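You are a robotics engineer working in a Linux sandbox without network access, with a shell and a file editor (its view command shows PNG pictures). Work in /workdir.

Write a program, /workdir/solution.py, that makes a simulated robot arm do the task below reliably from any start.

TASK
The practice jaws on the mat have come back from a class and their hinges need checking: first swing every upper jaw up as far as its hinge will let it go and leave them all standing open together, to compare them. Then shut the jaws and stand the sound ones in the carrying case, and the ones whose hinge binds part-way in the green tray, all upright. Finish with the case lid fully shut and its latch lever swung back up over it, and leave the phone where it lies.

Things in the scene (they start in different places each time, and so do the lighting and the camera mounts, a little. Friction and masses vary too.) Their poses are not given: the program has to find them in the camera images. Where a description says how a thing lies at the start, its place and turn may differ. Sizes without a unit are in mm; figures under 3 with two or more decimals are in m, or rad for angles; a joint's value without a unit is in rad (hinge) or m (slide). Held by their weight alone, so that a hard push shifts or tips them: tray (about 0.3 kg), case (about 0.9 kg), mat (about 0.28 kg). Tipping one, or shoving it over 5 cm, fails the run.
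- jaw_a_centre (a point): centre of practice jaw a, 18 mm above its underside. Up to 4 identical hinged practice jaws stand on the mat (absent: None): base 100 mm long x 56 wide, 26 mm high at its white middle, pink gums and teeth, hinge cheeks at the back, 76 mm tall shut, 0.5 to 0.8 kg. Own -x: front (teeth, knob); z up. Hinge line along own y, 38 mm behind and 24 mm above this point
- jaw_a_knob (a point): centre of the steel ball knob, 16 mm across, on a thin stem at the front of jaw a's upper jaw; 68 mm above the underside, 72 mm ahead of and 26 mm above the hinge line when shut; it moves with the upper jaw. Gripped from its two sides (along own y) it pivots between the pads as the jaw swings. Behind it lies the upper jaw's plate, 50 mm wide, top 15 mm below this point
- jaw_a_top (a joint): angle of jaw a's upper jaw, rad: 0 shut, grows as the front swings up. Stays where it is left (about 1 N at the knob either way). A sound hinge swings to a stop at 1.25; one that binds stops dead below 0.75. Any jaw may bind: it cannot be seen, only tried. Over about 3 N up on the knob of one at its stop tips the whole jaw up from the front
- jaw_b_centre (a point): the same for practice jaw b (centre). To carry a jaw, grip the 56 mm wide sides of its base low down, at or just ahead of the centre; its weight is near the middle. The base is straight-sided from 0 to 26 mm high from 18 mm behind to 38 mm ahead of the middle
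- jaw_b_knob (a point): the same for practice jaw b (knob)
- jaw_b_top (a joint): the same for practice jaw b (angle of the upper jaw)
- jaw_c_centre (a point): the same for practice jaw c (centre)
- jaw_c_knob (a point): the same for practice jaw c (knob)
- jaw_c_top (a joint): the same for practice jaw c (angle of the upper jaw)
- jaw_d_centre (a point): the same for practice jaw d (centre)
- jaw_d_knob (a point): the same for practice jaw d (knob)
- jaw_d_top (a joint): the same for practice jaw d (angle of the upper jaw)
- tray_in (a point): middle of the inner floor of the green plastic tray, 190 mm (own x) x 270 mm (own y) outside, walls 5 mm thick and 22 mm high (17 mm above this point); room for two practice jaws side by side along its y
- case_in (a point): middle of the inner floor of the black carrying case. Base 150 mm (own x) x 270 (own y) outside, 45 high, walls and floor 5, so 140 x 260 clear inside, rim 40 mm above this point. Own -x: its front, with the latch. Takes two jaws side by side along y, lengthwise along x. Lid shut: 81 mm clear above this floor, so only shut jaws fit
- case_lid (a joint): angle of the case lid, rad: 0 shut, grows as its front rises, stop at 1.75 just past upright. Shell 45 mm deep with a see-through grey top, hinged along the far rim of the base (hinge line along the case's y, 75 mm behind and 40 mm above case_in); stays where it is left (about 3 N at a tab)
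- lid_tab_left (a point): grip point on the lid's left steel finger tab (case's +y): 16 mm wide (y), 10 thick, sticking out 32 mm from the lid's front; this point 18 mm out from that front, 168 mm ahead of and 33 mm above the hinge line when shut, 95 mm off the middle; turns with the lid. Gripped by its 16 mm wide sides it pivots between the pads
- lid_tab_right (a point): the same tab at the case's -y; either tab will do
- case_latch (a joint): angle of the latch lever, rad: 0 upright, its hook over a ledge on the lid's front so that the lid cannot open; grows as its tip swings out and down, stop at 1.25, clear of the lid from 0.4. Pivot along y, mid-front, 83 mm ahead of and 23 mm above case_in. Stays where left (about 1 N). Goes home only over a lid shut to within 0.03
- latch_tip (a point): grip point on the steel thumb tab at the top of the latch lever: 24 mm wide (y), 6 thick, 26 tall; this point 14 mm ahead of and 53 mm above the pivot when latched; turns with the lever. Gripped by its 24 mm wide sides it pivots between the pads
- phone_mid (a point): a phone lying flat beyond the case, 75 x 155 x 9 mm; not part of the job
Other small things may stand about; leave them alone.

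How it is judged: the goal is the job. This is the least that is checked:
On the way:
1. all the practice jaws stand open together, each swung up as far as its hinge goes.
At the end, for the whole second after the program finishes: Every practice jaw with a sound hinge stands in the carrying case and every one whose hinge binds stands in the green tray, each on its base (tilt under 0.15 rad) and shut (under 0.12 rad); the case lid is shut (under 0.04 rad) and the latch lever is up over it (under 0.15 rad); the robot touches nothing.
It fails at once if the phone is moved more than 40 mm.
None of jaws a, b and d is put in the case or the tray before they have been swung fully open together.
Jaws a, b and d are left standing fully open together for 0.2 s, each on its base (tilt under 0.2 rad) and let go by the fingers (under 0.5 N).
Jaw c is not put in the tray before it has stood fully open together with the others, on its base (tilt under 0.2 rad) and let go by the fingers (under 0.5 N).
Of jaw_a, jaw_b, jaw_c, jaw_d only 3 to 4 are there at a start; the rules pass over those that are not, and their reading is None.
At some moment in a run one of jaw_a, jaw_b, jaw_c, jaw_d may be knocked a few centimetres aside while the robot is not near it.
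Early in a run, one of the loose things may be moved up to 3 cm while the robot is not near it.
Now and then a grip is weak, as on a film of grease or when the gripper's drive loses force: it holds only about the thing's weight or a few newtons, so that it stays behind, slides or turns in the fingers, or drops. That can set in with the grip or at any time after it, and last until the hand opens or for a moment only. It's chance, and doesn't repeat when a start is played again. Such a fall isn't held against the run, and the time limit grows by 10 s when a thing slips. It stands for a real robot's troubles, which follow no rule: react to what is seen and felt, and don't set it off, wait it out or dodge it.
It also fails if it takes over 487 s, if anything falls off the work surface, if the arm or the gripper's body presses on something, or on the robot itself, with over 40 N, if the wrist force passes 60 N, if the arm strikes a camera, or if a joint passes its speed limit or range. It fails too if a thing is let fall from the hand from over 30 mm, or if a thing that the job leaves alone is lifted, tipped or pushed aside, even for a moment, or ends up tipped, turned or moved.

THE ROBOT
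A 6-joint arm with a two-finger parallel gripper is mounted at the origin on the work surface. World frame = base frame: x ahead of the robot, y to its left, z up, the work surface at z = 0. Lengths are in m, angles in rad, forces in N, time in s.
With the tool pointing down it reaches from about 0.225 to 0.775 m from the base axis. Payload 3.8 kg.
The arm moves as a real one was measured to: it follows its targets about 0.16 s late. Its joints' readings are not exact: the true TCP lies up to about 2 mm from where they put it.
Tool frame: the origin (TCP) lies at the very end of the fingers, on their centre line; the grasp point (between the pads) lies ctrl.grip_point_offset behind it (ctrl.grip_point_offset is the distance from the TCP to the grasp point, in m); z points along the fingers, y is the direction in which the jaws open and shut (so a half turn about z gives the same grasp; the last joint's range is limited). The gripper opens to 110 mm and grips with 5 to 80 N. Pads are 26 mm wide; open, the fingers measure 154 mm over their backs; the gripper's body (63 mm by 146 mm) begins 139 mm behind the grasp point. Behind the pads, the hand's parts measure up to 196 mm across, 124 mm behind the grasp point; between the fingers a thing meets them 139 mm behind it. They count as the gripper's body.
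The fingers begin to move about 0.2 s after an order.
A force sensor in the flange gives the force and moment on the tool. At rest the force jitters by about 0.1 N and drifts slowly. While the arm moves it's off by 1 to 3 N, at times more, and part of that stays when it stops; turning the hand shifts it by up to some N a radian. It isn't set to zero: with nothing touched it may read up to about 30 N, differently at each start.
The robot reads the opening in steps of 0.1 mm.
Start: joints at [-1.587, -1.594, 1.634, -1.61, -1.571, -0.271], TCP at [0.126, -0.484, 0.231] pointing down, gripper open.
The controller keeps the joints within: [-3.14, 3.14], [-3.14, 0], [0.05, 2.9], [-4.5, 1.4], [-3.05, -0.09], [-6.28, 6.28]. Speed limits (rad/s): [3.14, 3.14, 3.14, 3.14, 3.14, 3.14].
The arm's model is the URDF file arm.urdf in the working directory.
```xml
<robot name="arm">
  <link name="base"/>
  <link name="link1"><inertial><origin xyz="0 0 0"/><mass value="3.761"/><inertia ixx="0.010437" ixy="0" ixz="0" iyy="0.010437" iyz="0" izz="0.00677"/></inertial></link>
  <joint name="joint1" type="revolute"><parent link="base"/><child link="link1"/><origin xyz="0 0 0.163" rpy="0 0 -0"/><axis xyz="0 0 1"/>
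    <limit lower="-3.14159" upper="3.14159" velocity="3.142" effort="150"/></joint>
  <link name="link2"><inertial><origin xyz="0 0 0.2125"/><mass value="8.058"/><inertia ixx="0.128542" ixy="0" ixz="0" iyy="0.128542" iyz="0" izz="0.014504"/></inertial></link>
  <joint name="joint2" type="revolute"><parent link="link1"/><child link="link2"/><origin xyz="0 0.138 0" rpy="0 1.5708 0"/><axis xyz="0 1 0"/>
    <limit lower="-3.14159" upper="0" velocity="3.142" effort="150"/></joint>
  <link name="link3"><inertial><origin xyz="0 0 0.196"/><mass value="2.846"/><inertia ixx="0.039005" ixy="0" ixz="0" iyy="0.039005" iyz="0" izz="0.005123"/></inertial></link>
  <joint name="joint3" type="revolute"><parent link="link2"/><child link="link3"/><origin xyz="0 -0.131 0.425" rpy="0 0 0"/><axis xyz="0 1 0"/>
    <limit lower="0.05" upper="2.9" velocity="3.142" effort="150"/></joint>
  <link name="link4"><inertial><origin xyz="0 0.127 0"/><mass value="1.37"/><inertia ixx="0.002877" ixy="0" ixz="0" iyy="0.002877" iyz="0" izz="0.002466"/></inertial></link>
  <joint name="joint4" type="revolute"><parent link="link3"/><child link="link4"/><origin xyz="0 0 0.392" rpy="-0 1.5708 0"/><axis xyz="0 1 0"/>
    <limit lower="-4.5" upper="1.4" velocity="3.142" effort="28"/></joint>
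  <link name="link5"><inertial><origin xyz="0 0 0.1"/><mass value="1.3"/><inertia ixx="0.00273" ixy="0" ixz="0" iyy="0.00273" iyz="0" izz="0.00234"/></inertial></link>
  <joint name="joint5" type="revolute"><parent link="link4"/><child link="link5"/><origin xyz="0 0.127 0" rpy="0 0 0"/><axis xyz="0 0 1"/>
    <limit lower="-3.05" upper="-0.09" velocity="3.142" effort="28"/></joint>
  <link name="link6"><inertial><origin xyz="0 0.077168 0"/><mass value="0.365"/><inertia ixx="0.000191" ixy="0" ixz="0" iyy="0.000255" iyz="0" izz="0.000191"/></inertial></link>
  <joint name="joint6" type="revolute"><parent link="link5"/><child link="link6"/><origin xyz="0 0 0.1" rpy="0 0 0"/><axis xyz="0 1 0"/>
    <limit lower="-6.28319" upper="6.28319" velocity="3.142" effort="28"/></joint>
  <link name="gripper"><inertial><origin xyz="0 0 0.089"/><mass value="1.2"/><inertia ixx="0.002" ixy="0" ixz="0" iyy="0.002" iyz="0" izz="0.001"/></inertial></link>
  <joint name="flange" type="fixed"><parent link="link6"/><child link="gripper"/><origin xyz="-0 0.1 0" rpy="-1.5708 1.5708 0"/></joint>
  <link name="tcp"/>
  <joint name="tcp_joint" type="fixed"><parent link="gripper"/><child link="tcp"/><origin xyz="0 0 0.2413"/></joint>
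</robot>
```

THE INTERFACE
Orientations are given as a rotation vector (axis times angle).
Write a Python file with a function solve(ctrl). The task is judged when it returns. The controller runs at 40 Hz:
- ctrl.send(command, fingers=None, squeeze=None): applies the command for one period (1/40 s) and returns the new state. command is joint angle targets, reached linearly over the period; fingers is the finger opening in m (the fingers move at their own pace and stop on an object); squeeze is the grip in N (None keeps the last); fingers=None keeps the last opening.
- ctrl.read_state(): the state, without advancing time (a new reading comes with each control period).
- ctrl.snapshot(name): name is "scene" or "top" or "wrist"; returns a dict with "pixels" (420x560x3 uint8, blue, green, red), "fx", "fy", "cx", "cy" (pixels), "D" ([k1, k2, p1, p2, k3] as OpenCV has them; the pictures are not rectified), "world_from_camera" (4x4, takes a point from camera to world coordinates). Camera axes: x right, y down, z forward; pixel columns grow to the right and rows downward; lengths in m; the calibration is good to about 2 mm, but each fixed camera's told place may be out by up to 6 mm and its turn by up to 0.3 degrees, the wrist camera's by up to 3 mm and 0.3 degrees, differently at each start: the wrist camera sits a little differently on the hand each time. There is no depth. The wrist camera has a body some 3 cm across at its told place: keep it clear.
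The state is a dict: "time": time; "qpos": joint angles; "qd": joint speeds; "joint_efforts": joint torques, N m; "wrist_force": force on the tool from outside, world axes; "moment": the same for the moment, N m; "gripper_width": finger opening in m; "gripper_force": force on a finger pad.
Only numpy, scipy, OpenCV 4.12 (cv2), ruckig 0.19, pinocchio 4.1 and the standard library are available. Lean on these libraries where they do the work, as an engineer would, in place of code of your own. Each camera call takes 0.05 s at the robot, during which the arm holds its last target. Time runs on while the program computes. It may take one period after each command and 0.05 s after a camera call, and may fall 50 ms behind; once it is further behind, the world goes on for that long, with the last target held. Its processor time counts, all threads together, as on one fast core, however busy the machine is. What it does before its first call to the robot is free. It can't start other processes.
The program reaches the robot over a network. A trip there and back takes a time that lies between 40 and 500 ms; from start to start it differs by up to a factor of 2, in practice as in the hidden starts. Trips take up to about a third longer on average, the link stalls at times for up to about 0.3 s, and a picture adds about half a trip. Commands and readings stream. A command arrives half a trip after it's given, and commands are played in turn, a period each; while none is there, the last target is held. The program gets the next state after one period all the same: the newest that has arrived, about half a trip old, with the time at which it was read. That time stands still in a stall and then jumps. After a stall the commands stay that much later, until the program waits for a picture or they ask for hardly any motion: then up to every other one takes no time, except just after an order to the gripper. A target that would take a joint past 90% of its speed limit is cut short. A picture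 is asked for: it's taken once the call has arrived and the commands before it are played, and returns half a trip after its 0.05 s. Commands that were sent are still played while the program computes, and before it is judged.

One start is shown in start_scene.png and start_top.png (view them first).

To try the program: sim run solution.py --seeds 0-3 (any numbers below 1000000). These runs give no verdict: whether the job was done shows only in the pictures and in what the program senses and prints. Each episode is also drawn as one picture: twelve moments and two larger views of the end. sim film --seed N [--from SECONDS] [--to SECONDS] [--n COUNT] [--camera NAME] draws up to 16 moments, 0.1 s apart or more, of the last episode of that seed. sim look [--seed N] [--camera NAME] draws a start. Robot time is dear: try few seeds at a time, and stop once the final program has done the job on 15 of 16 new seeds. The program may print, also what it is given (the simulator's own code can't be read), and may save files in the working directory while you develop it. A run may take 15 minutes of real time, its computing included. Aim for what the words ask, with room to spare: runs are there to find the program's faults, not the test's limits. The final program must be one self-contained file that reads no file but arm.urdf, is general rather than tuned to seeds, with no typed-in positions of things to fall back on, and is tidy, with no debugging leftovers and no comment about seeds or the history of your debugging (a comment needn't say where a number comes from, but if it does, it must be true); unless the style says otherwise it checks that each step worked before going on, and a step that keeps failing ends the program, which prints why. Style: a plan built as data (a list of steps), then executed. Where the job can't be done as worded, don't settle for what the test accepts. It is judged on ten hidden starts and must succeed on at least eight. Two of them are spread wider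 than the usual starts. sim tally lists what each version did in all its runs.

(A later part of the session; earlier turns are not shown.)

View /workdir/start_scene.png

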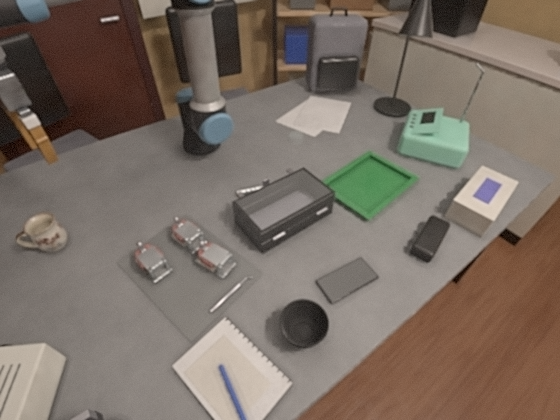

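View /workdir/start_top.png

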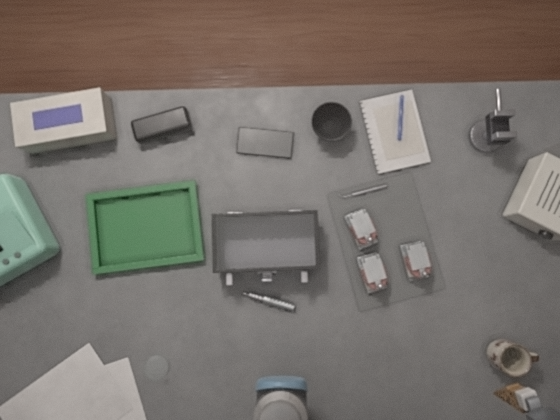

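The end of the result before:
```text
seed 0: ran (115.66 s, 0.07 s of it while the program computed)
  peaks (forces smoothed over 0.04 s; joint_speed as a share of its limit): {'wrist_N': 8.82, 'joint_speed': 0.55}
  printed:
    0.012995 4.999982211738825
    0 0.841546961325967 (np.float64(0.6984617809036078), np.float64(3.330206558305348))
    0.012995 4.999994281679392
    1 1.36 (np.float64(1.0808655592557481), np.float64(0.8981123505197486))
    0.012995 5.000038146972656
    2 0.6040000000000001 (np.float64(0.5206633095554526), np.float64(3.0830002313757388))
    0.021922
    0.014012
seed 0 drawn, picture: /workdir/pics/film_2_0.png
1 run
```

```bash
cd /workdir; cat >> dev/vt.py <<'E'
def plot(series,w=900,h=300,title=''):
    im=np.full((h,w,3),255,'u1');X=np.concatenate([s[0] for s in series]);Y=np.concatenate([s[1] for s in series])
    x0,x1,y0,y1=X.min(),X.max()+1e-9,Y.min(),Y.max()+1e-9
    f=lambda x,y:np.c_[40+(np.array(x)-x0)/(x1-x0)*(w-50),h-20-(np.array(y)-y0)/(y1-y0)*(h-40)].astype('i4')
    st=lambda r:min([s*10.**e for e in range(-4,3) for s in(1,2,5) if s*10.**e>r/10])
    for y in np.arange(np.ceil(y0/st(y1-y0)),y1/st(y1-y0))*st(y1-y0):
        p=f([x0,x1],[y,y]);cv2.line(im,p[0],p[1],(220,)*3);cv2.putText(im,'%g'%round(y,4),(0,p[0,1]),0,.4,(0,0,0))
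    for x in np.arange(np.ceil(x0/st(x1-x0)),x1/st(x1-x0))*st(x1-x0):
        p=f([x,x],[y0,y1]);cv2.line(im,p[0],p[1],(220,)*3);cv2.putText(im,'%g'%round(x,4),(p[0,0],h-5),0,.4,(0,0,0))
    for s,c in zip(series,[(0,0,255),(0,160,0),(255,0,0),(0,0,0),(255,0,255),(0,160,255)]):cv2.polylines(im,[f(*s)],False,c,1,cv2.LINE_AA)
    cv2.putText(im,title,(50,14),0,.5,(0,0,0));return im
def sheet(ims,n,f=1):
    ims=[cv2.resize(i,None,fx=f,fy=f,interpolation=cv2.INTER_CUBIC) for i in ims];ims+=[ims[0]*0]*(-len(ims)%n)
    return np.vstack([np.hstack(ims[i:i+n]) for i in range(0,len(ims),n)])
E
python3 -c "
import sys;sys.path.insert(0,'dev')
from vt import *
o,L=pickle.load(open('data/exp1.pkl','rb'))
ims=[]
for tag in('j0','j1','j2','latch','lid'):
    l=[s for s in L if s['tag']==tag];t=np.array([s['time'] for s in l]);F=np.array([s['wrist_force'] for s in l]);F-=F[0];Mo=np.array([s['moment'] for s in l]);Mo-=Mo[0];p=np.array([s['p'] for s in l])
    ims+=[plot([(t,F[:,i]) for i in range(3)]+[(t,(p[:,0]-p[0,0])*50)],title=tag),plot([(t,Mo[:,i]/.24) for i in range(3)],title='moment/.24')]
t=np.array([s['time'] for s in L]);F=np.array([s['wrist_force'] for s in L])
cv2.imwrite('m.png',sheet(ims,2))
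print([(i,p['lab']) for i,p in enumerate(o)])
cv2.imwrite('m2.png',sheet([p['pixels'] for p in o if p['lab'][0]=='j'],4,.85))
cv2.imwrite('m3.png',sheet([p['pixels'] for p in o if p['lab'][0]!='j'],3,1.1))
"
```

View /workdir/m.png

View /workdir/m2.png

View /workdir/m3.png

```text
[(0, 'all'), (1, 'j0pre'), (2, 'j0at'), (3, 'j0over'), (4, 'j0over'), (5, 'j0open'), (6, 'j0open2'), (7, 'j1pre'), (8, 'j1at'), (9, 'j1over'), (10, 'j1over'), (11, 'j1open'), (12, 'j1open2'), (13, 'j2pre'), (14, 'j2at'), (15, 'j2over'), (16, 'j2over'), (17, 'j2open'), (18, 'j2open2'), (19, 'open'), (20, 'side'), (21, 'front'), (22, 'case'), (23, 'caseside'), (24, 'latchopen'), (25, 'lidopen'), (26, 'lidopen2'), (27, 'lidopen3'), (28, 'lidopen'), (29, 'lidopen')]
```

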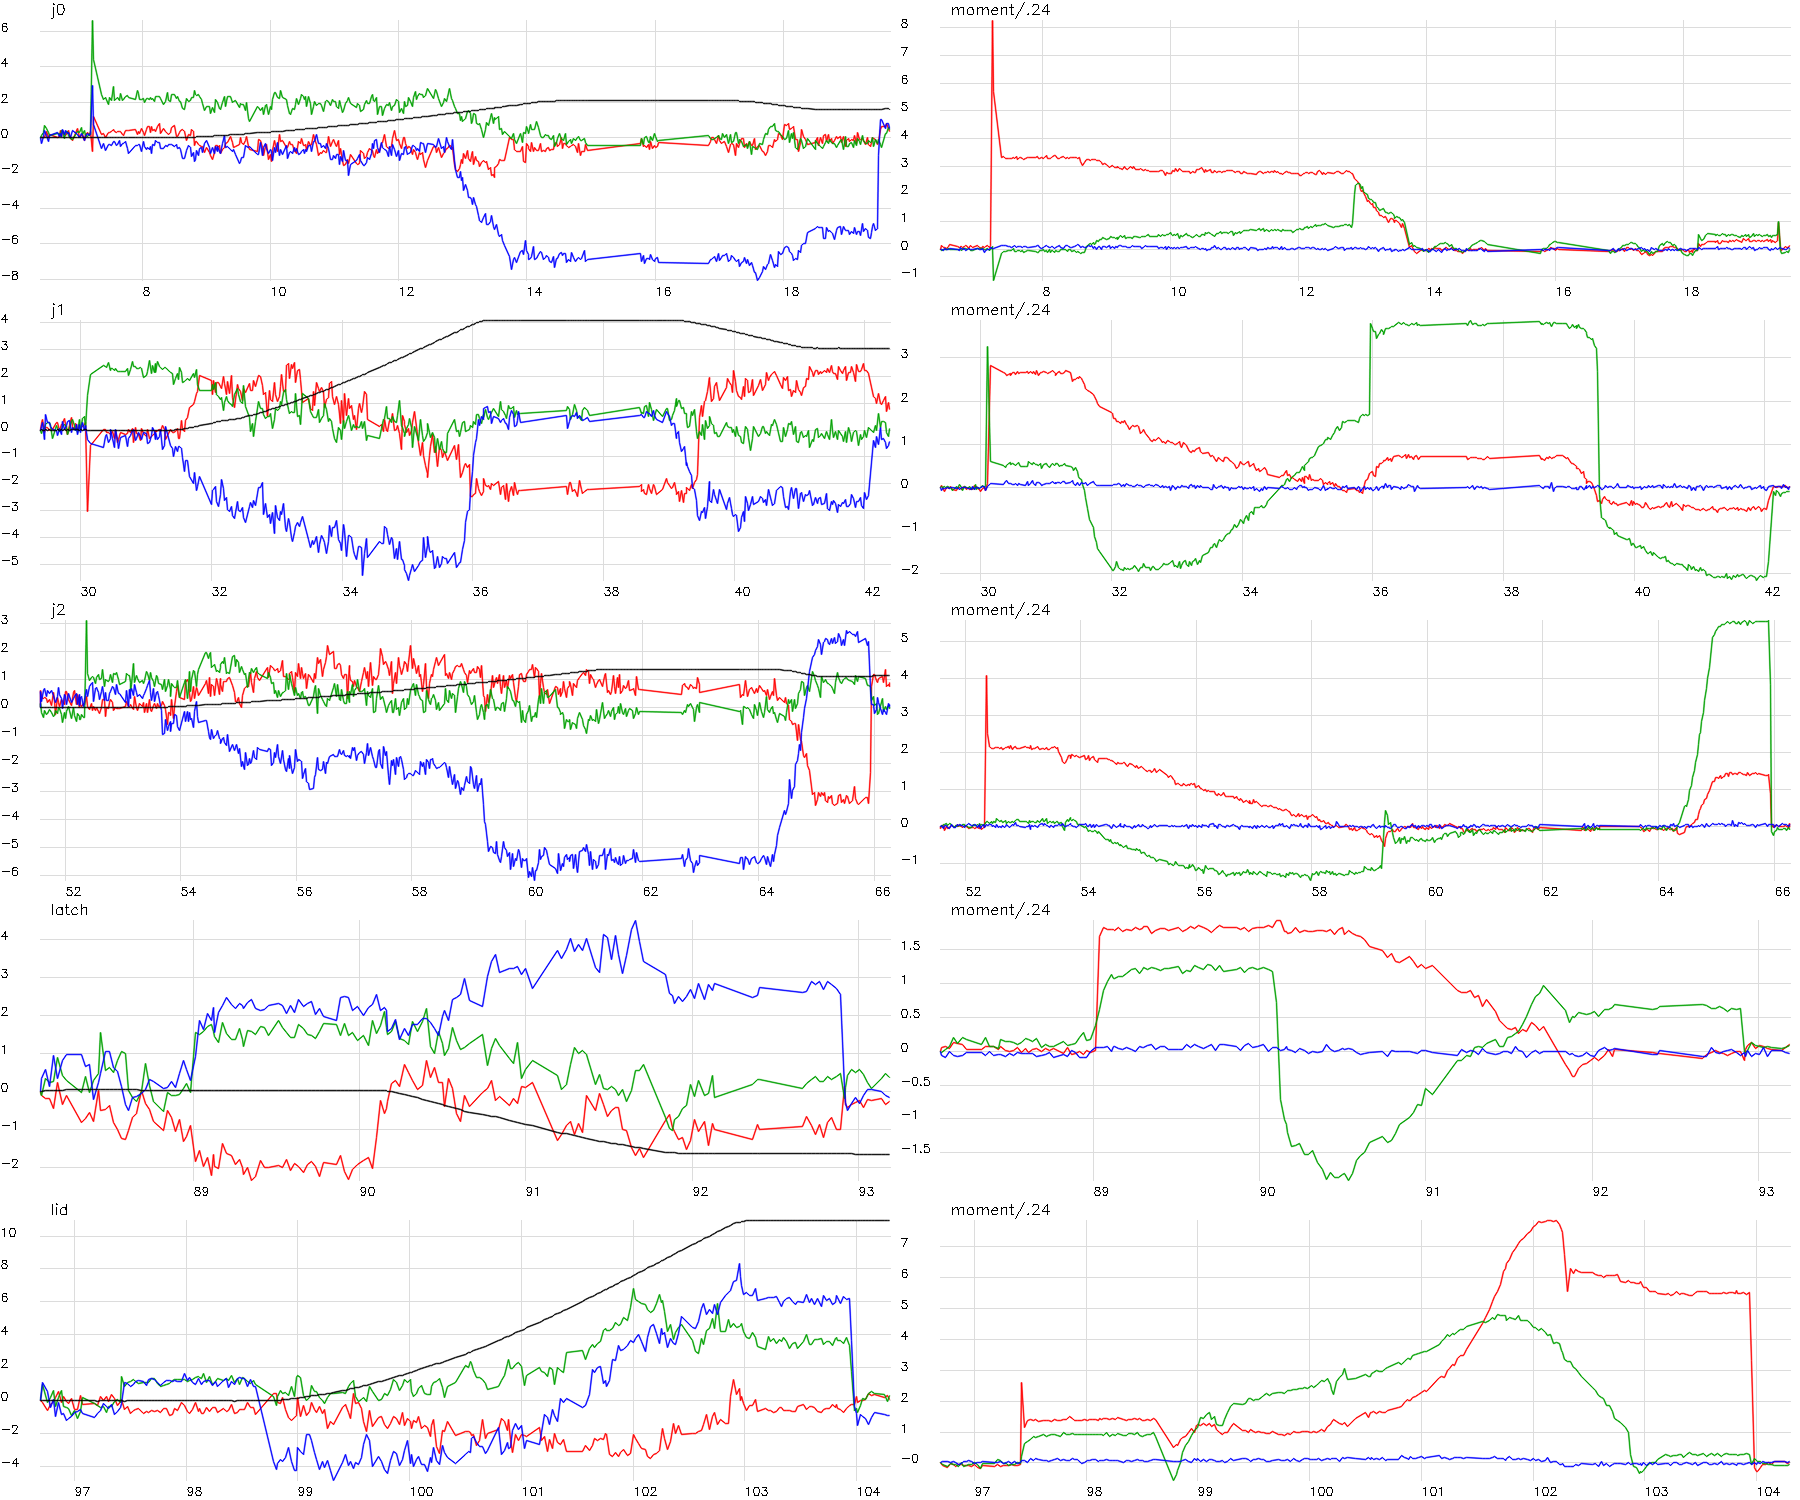

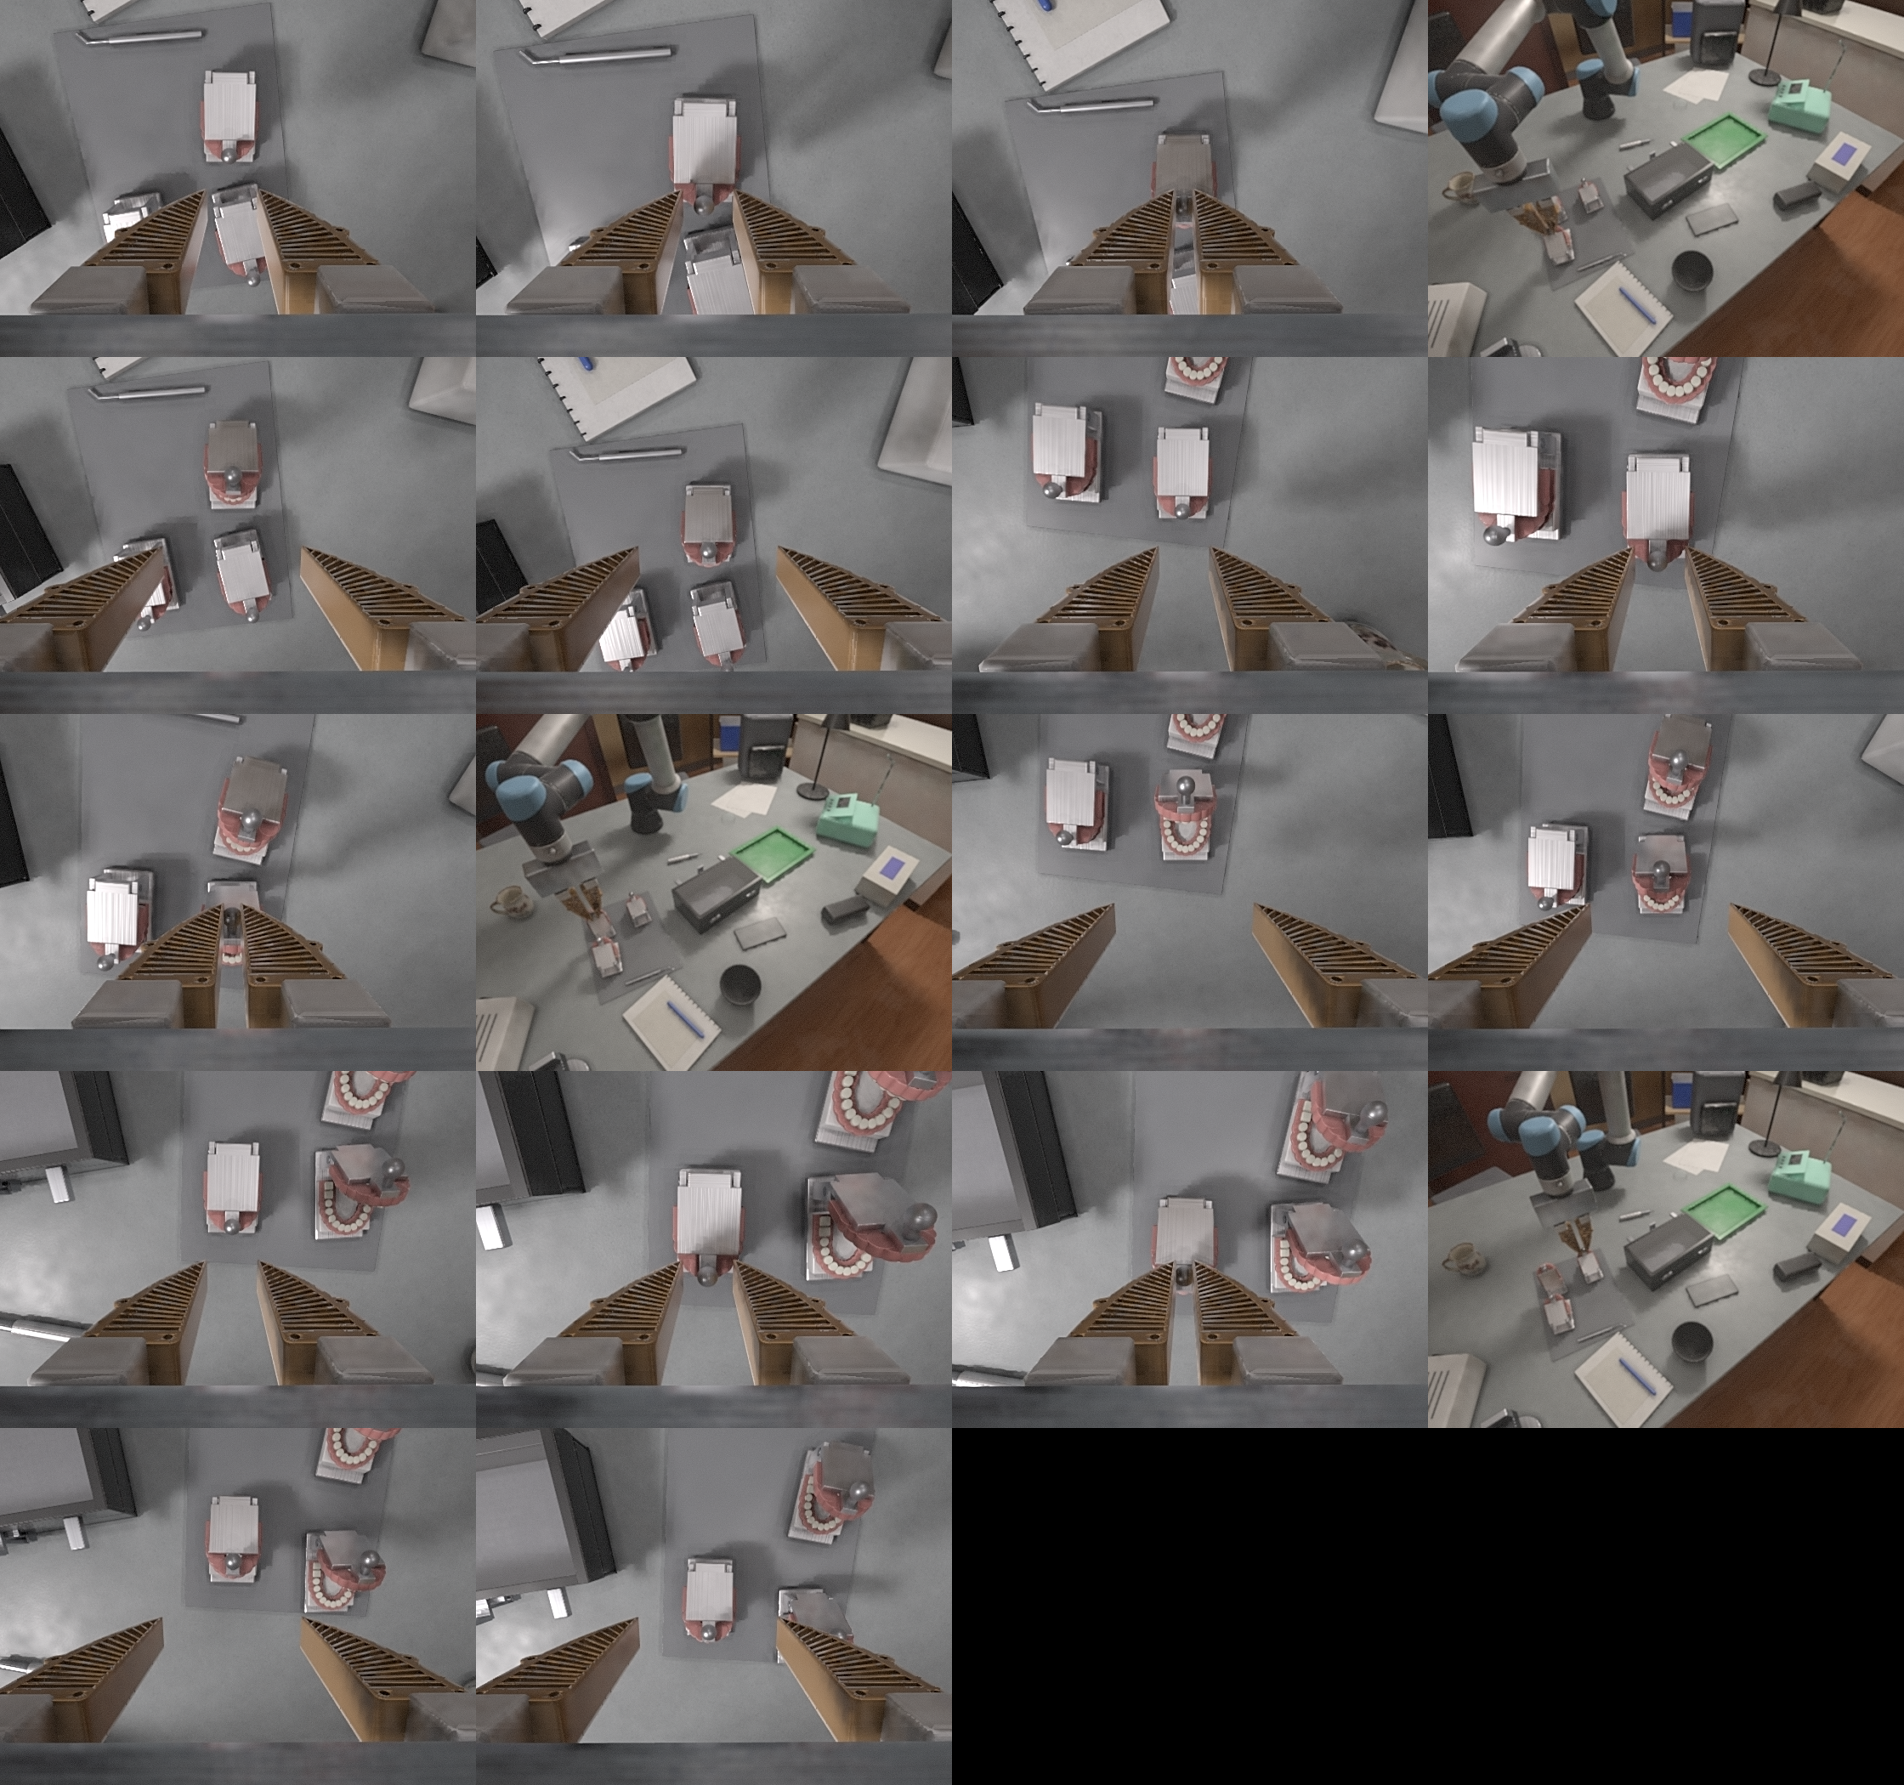

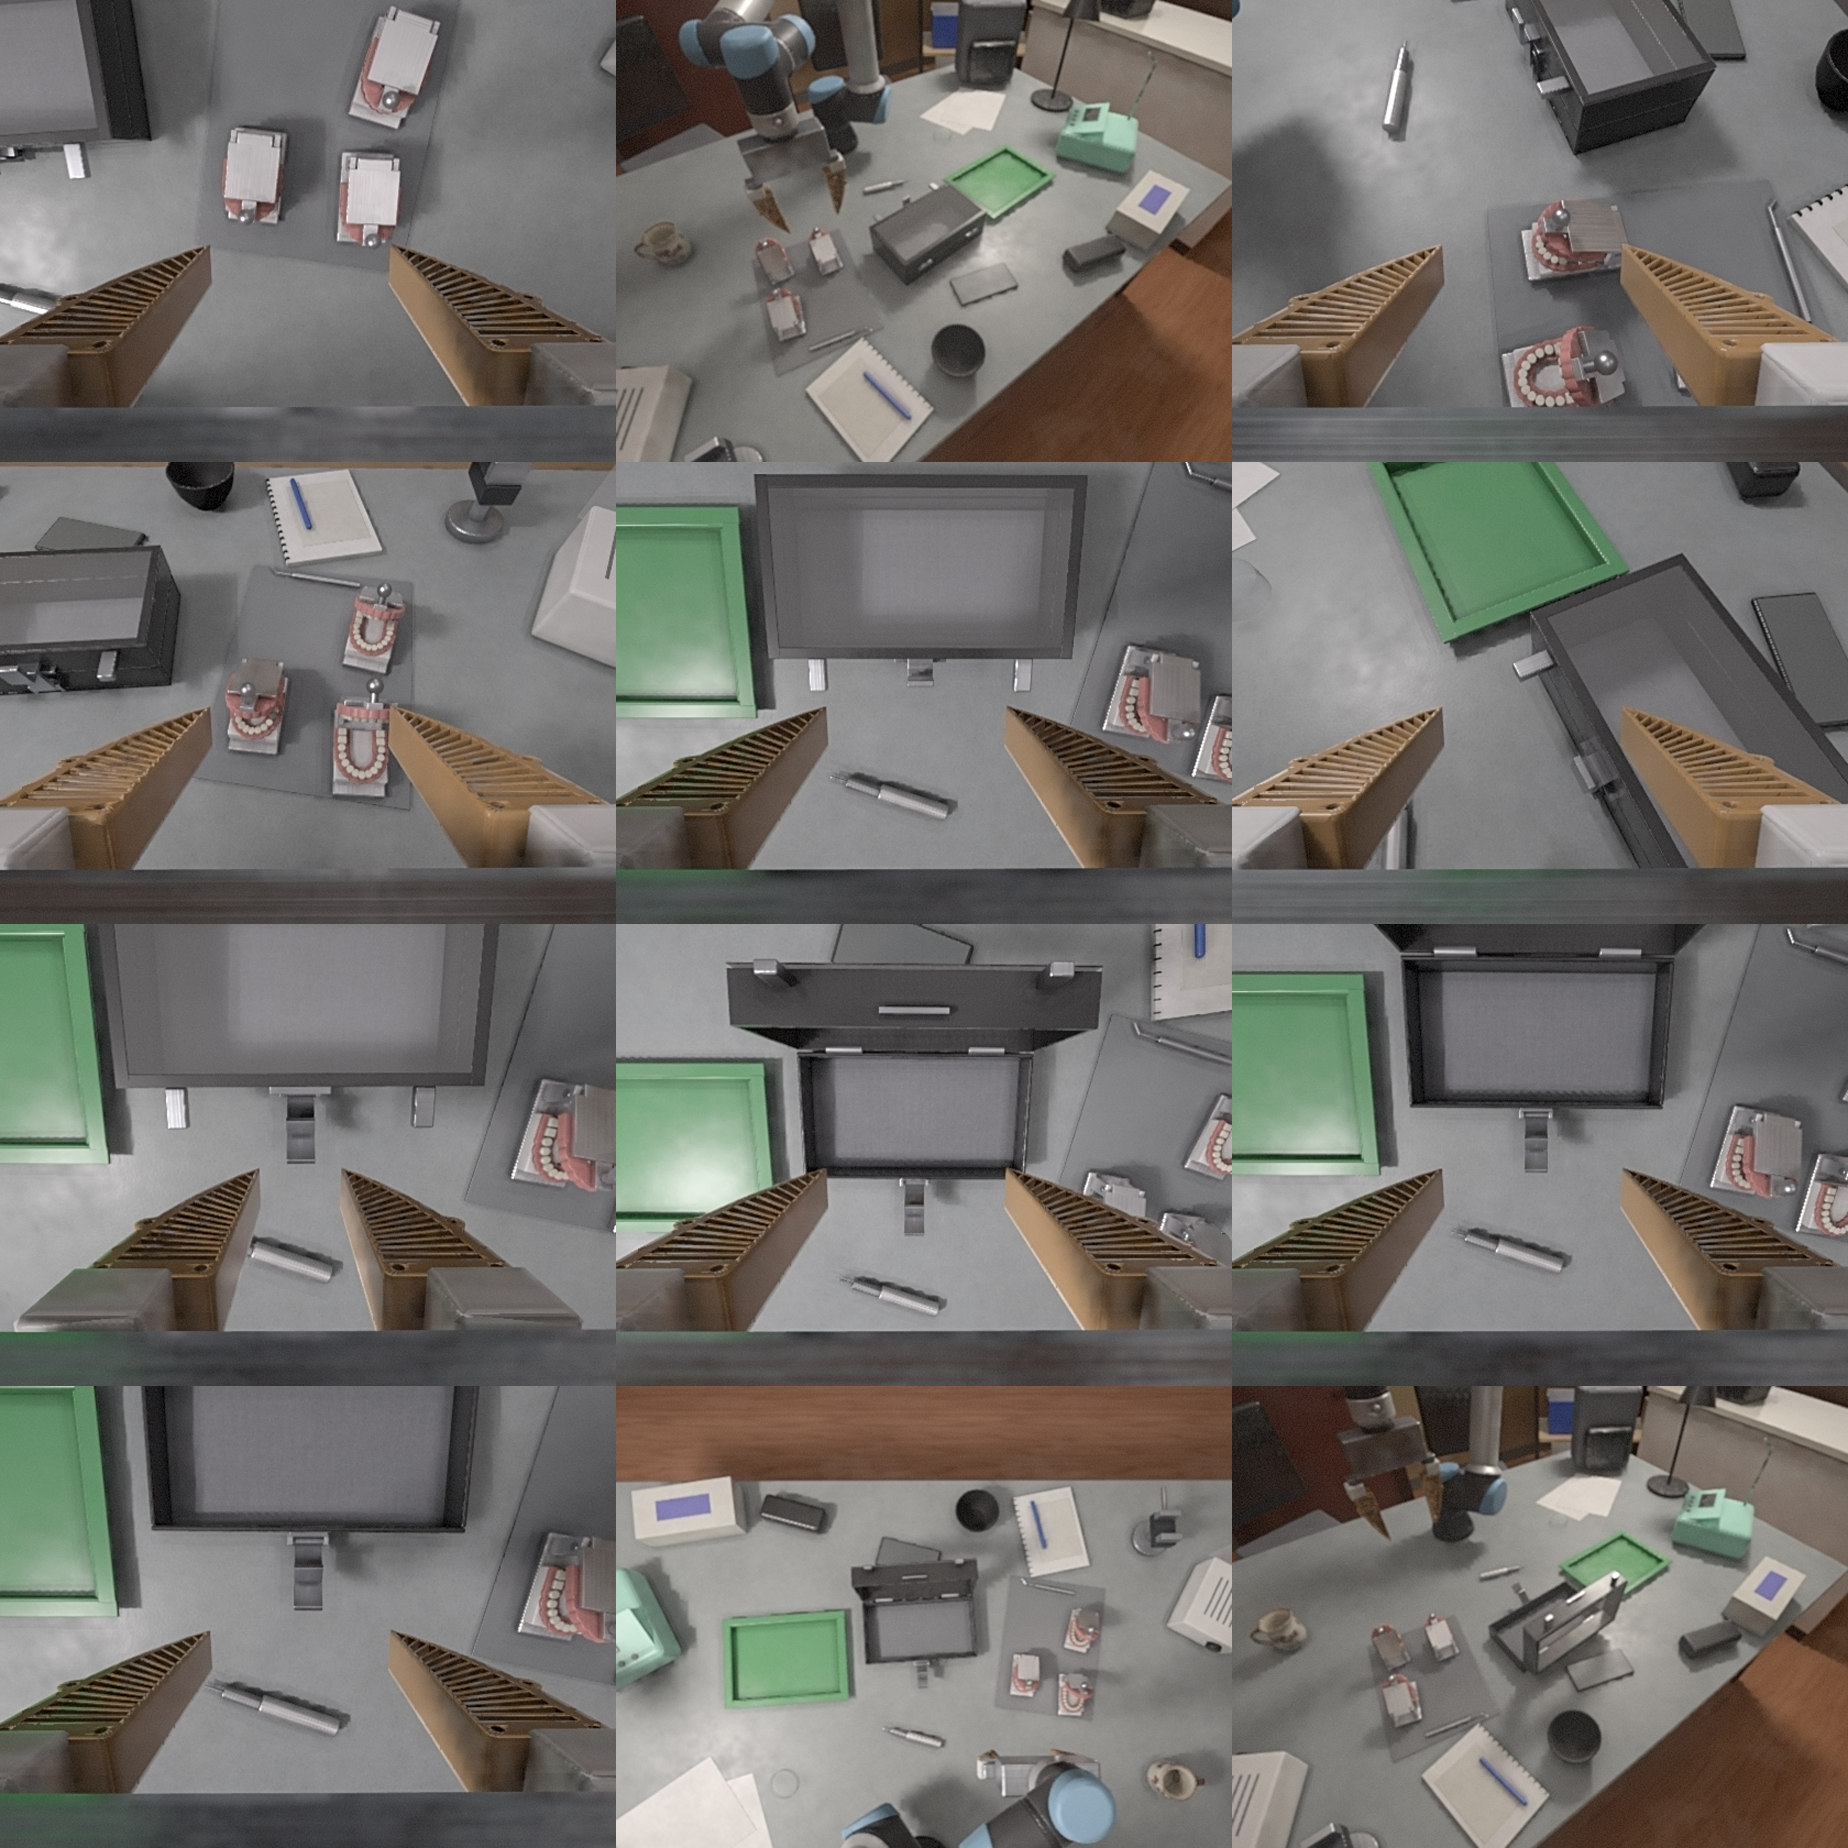

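```bash
cd /workdir; python3 -c "
import sys;sys.path.insert(0,'dev')
from vt import *
o,L=pickle.load(open('data/exp1.pkl','rb'))
ims=[];up=np.array([0,0,1.])
for j,(kx,ky,yaw,v) in enumerate([(.5306,-.3825,-.28,.15),(.3994,-.3704,-.03,.3),(.4241,-.2475,-.09,.08)]):
    l=[s for s in L if s['tag']=='j%d'%j];t=np.array([s['time'] for s in l]);F=np.array([s['wrist_force'] for s in l]);F-=F[15:25].mean(0);Mo=np.array([s['moment'] for s in l]);Mo-=Mo[15:25].mean(0);p=np.array([s['p'] for s in l])
    ex=np.array([np.cos(yaw),np.sin(yaw),0]);ey=np.cross(up,ex);H=np.array([kx,ky,.045])+.072*ex
    d=p+.008*up-H;a=np.arctan2(d[:,2],-d@ex);r=np.hypot(d[:,2],d@ex)
    fx=-(Mo@ey)/.233;fz=F[:,2]
    ims+=[plot([(t,-(fx*np.sin(a)+fz*np.cos(a))),(t,-fx*np.cos(a)+fz*np.sin(a)),(t,(a-.3466)*5)],title='tan,rad'),plot([(t,fx),(t,F@ex),(t,(r-.07655)*1e3*5),(t,np.array([s['gripper_force'] for s in l]))],title='fx')]
t=np.array([s['time'] for s in L]);F=np.array([s['wrist_force'] for s in L]);Mo=np.array([s['moment'] for s in L])
ims+=[plot([(t,F[:,2])]),plot([(t,Mo[:,0]/.24),(t,Mo[:,1]/.24)])]
cv2.imwrite('m.png',sheet(ims,2))
c=lambda i,x,y:o[i]['pixels'][max(y-65,0):max(y-65,0)+130,x-65:x+65]
cv2.imwrite('m2.png',sheet([c(1,270,135),c(5,272,125),c(11,272,115),c(12,272,188),c(14,460,190),c(20,310,210),c(21,335,150),c(21,328,250),c(21,232,222),c(22,490,210),c(27,495,165),c(20,300,330)],4,3.6))
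"
```

View /workdir/m.png

View /workdir/m2.png

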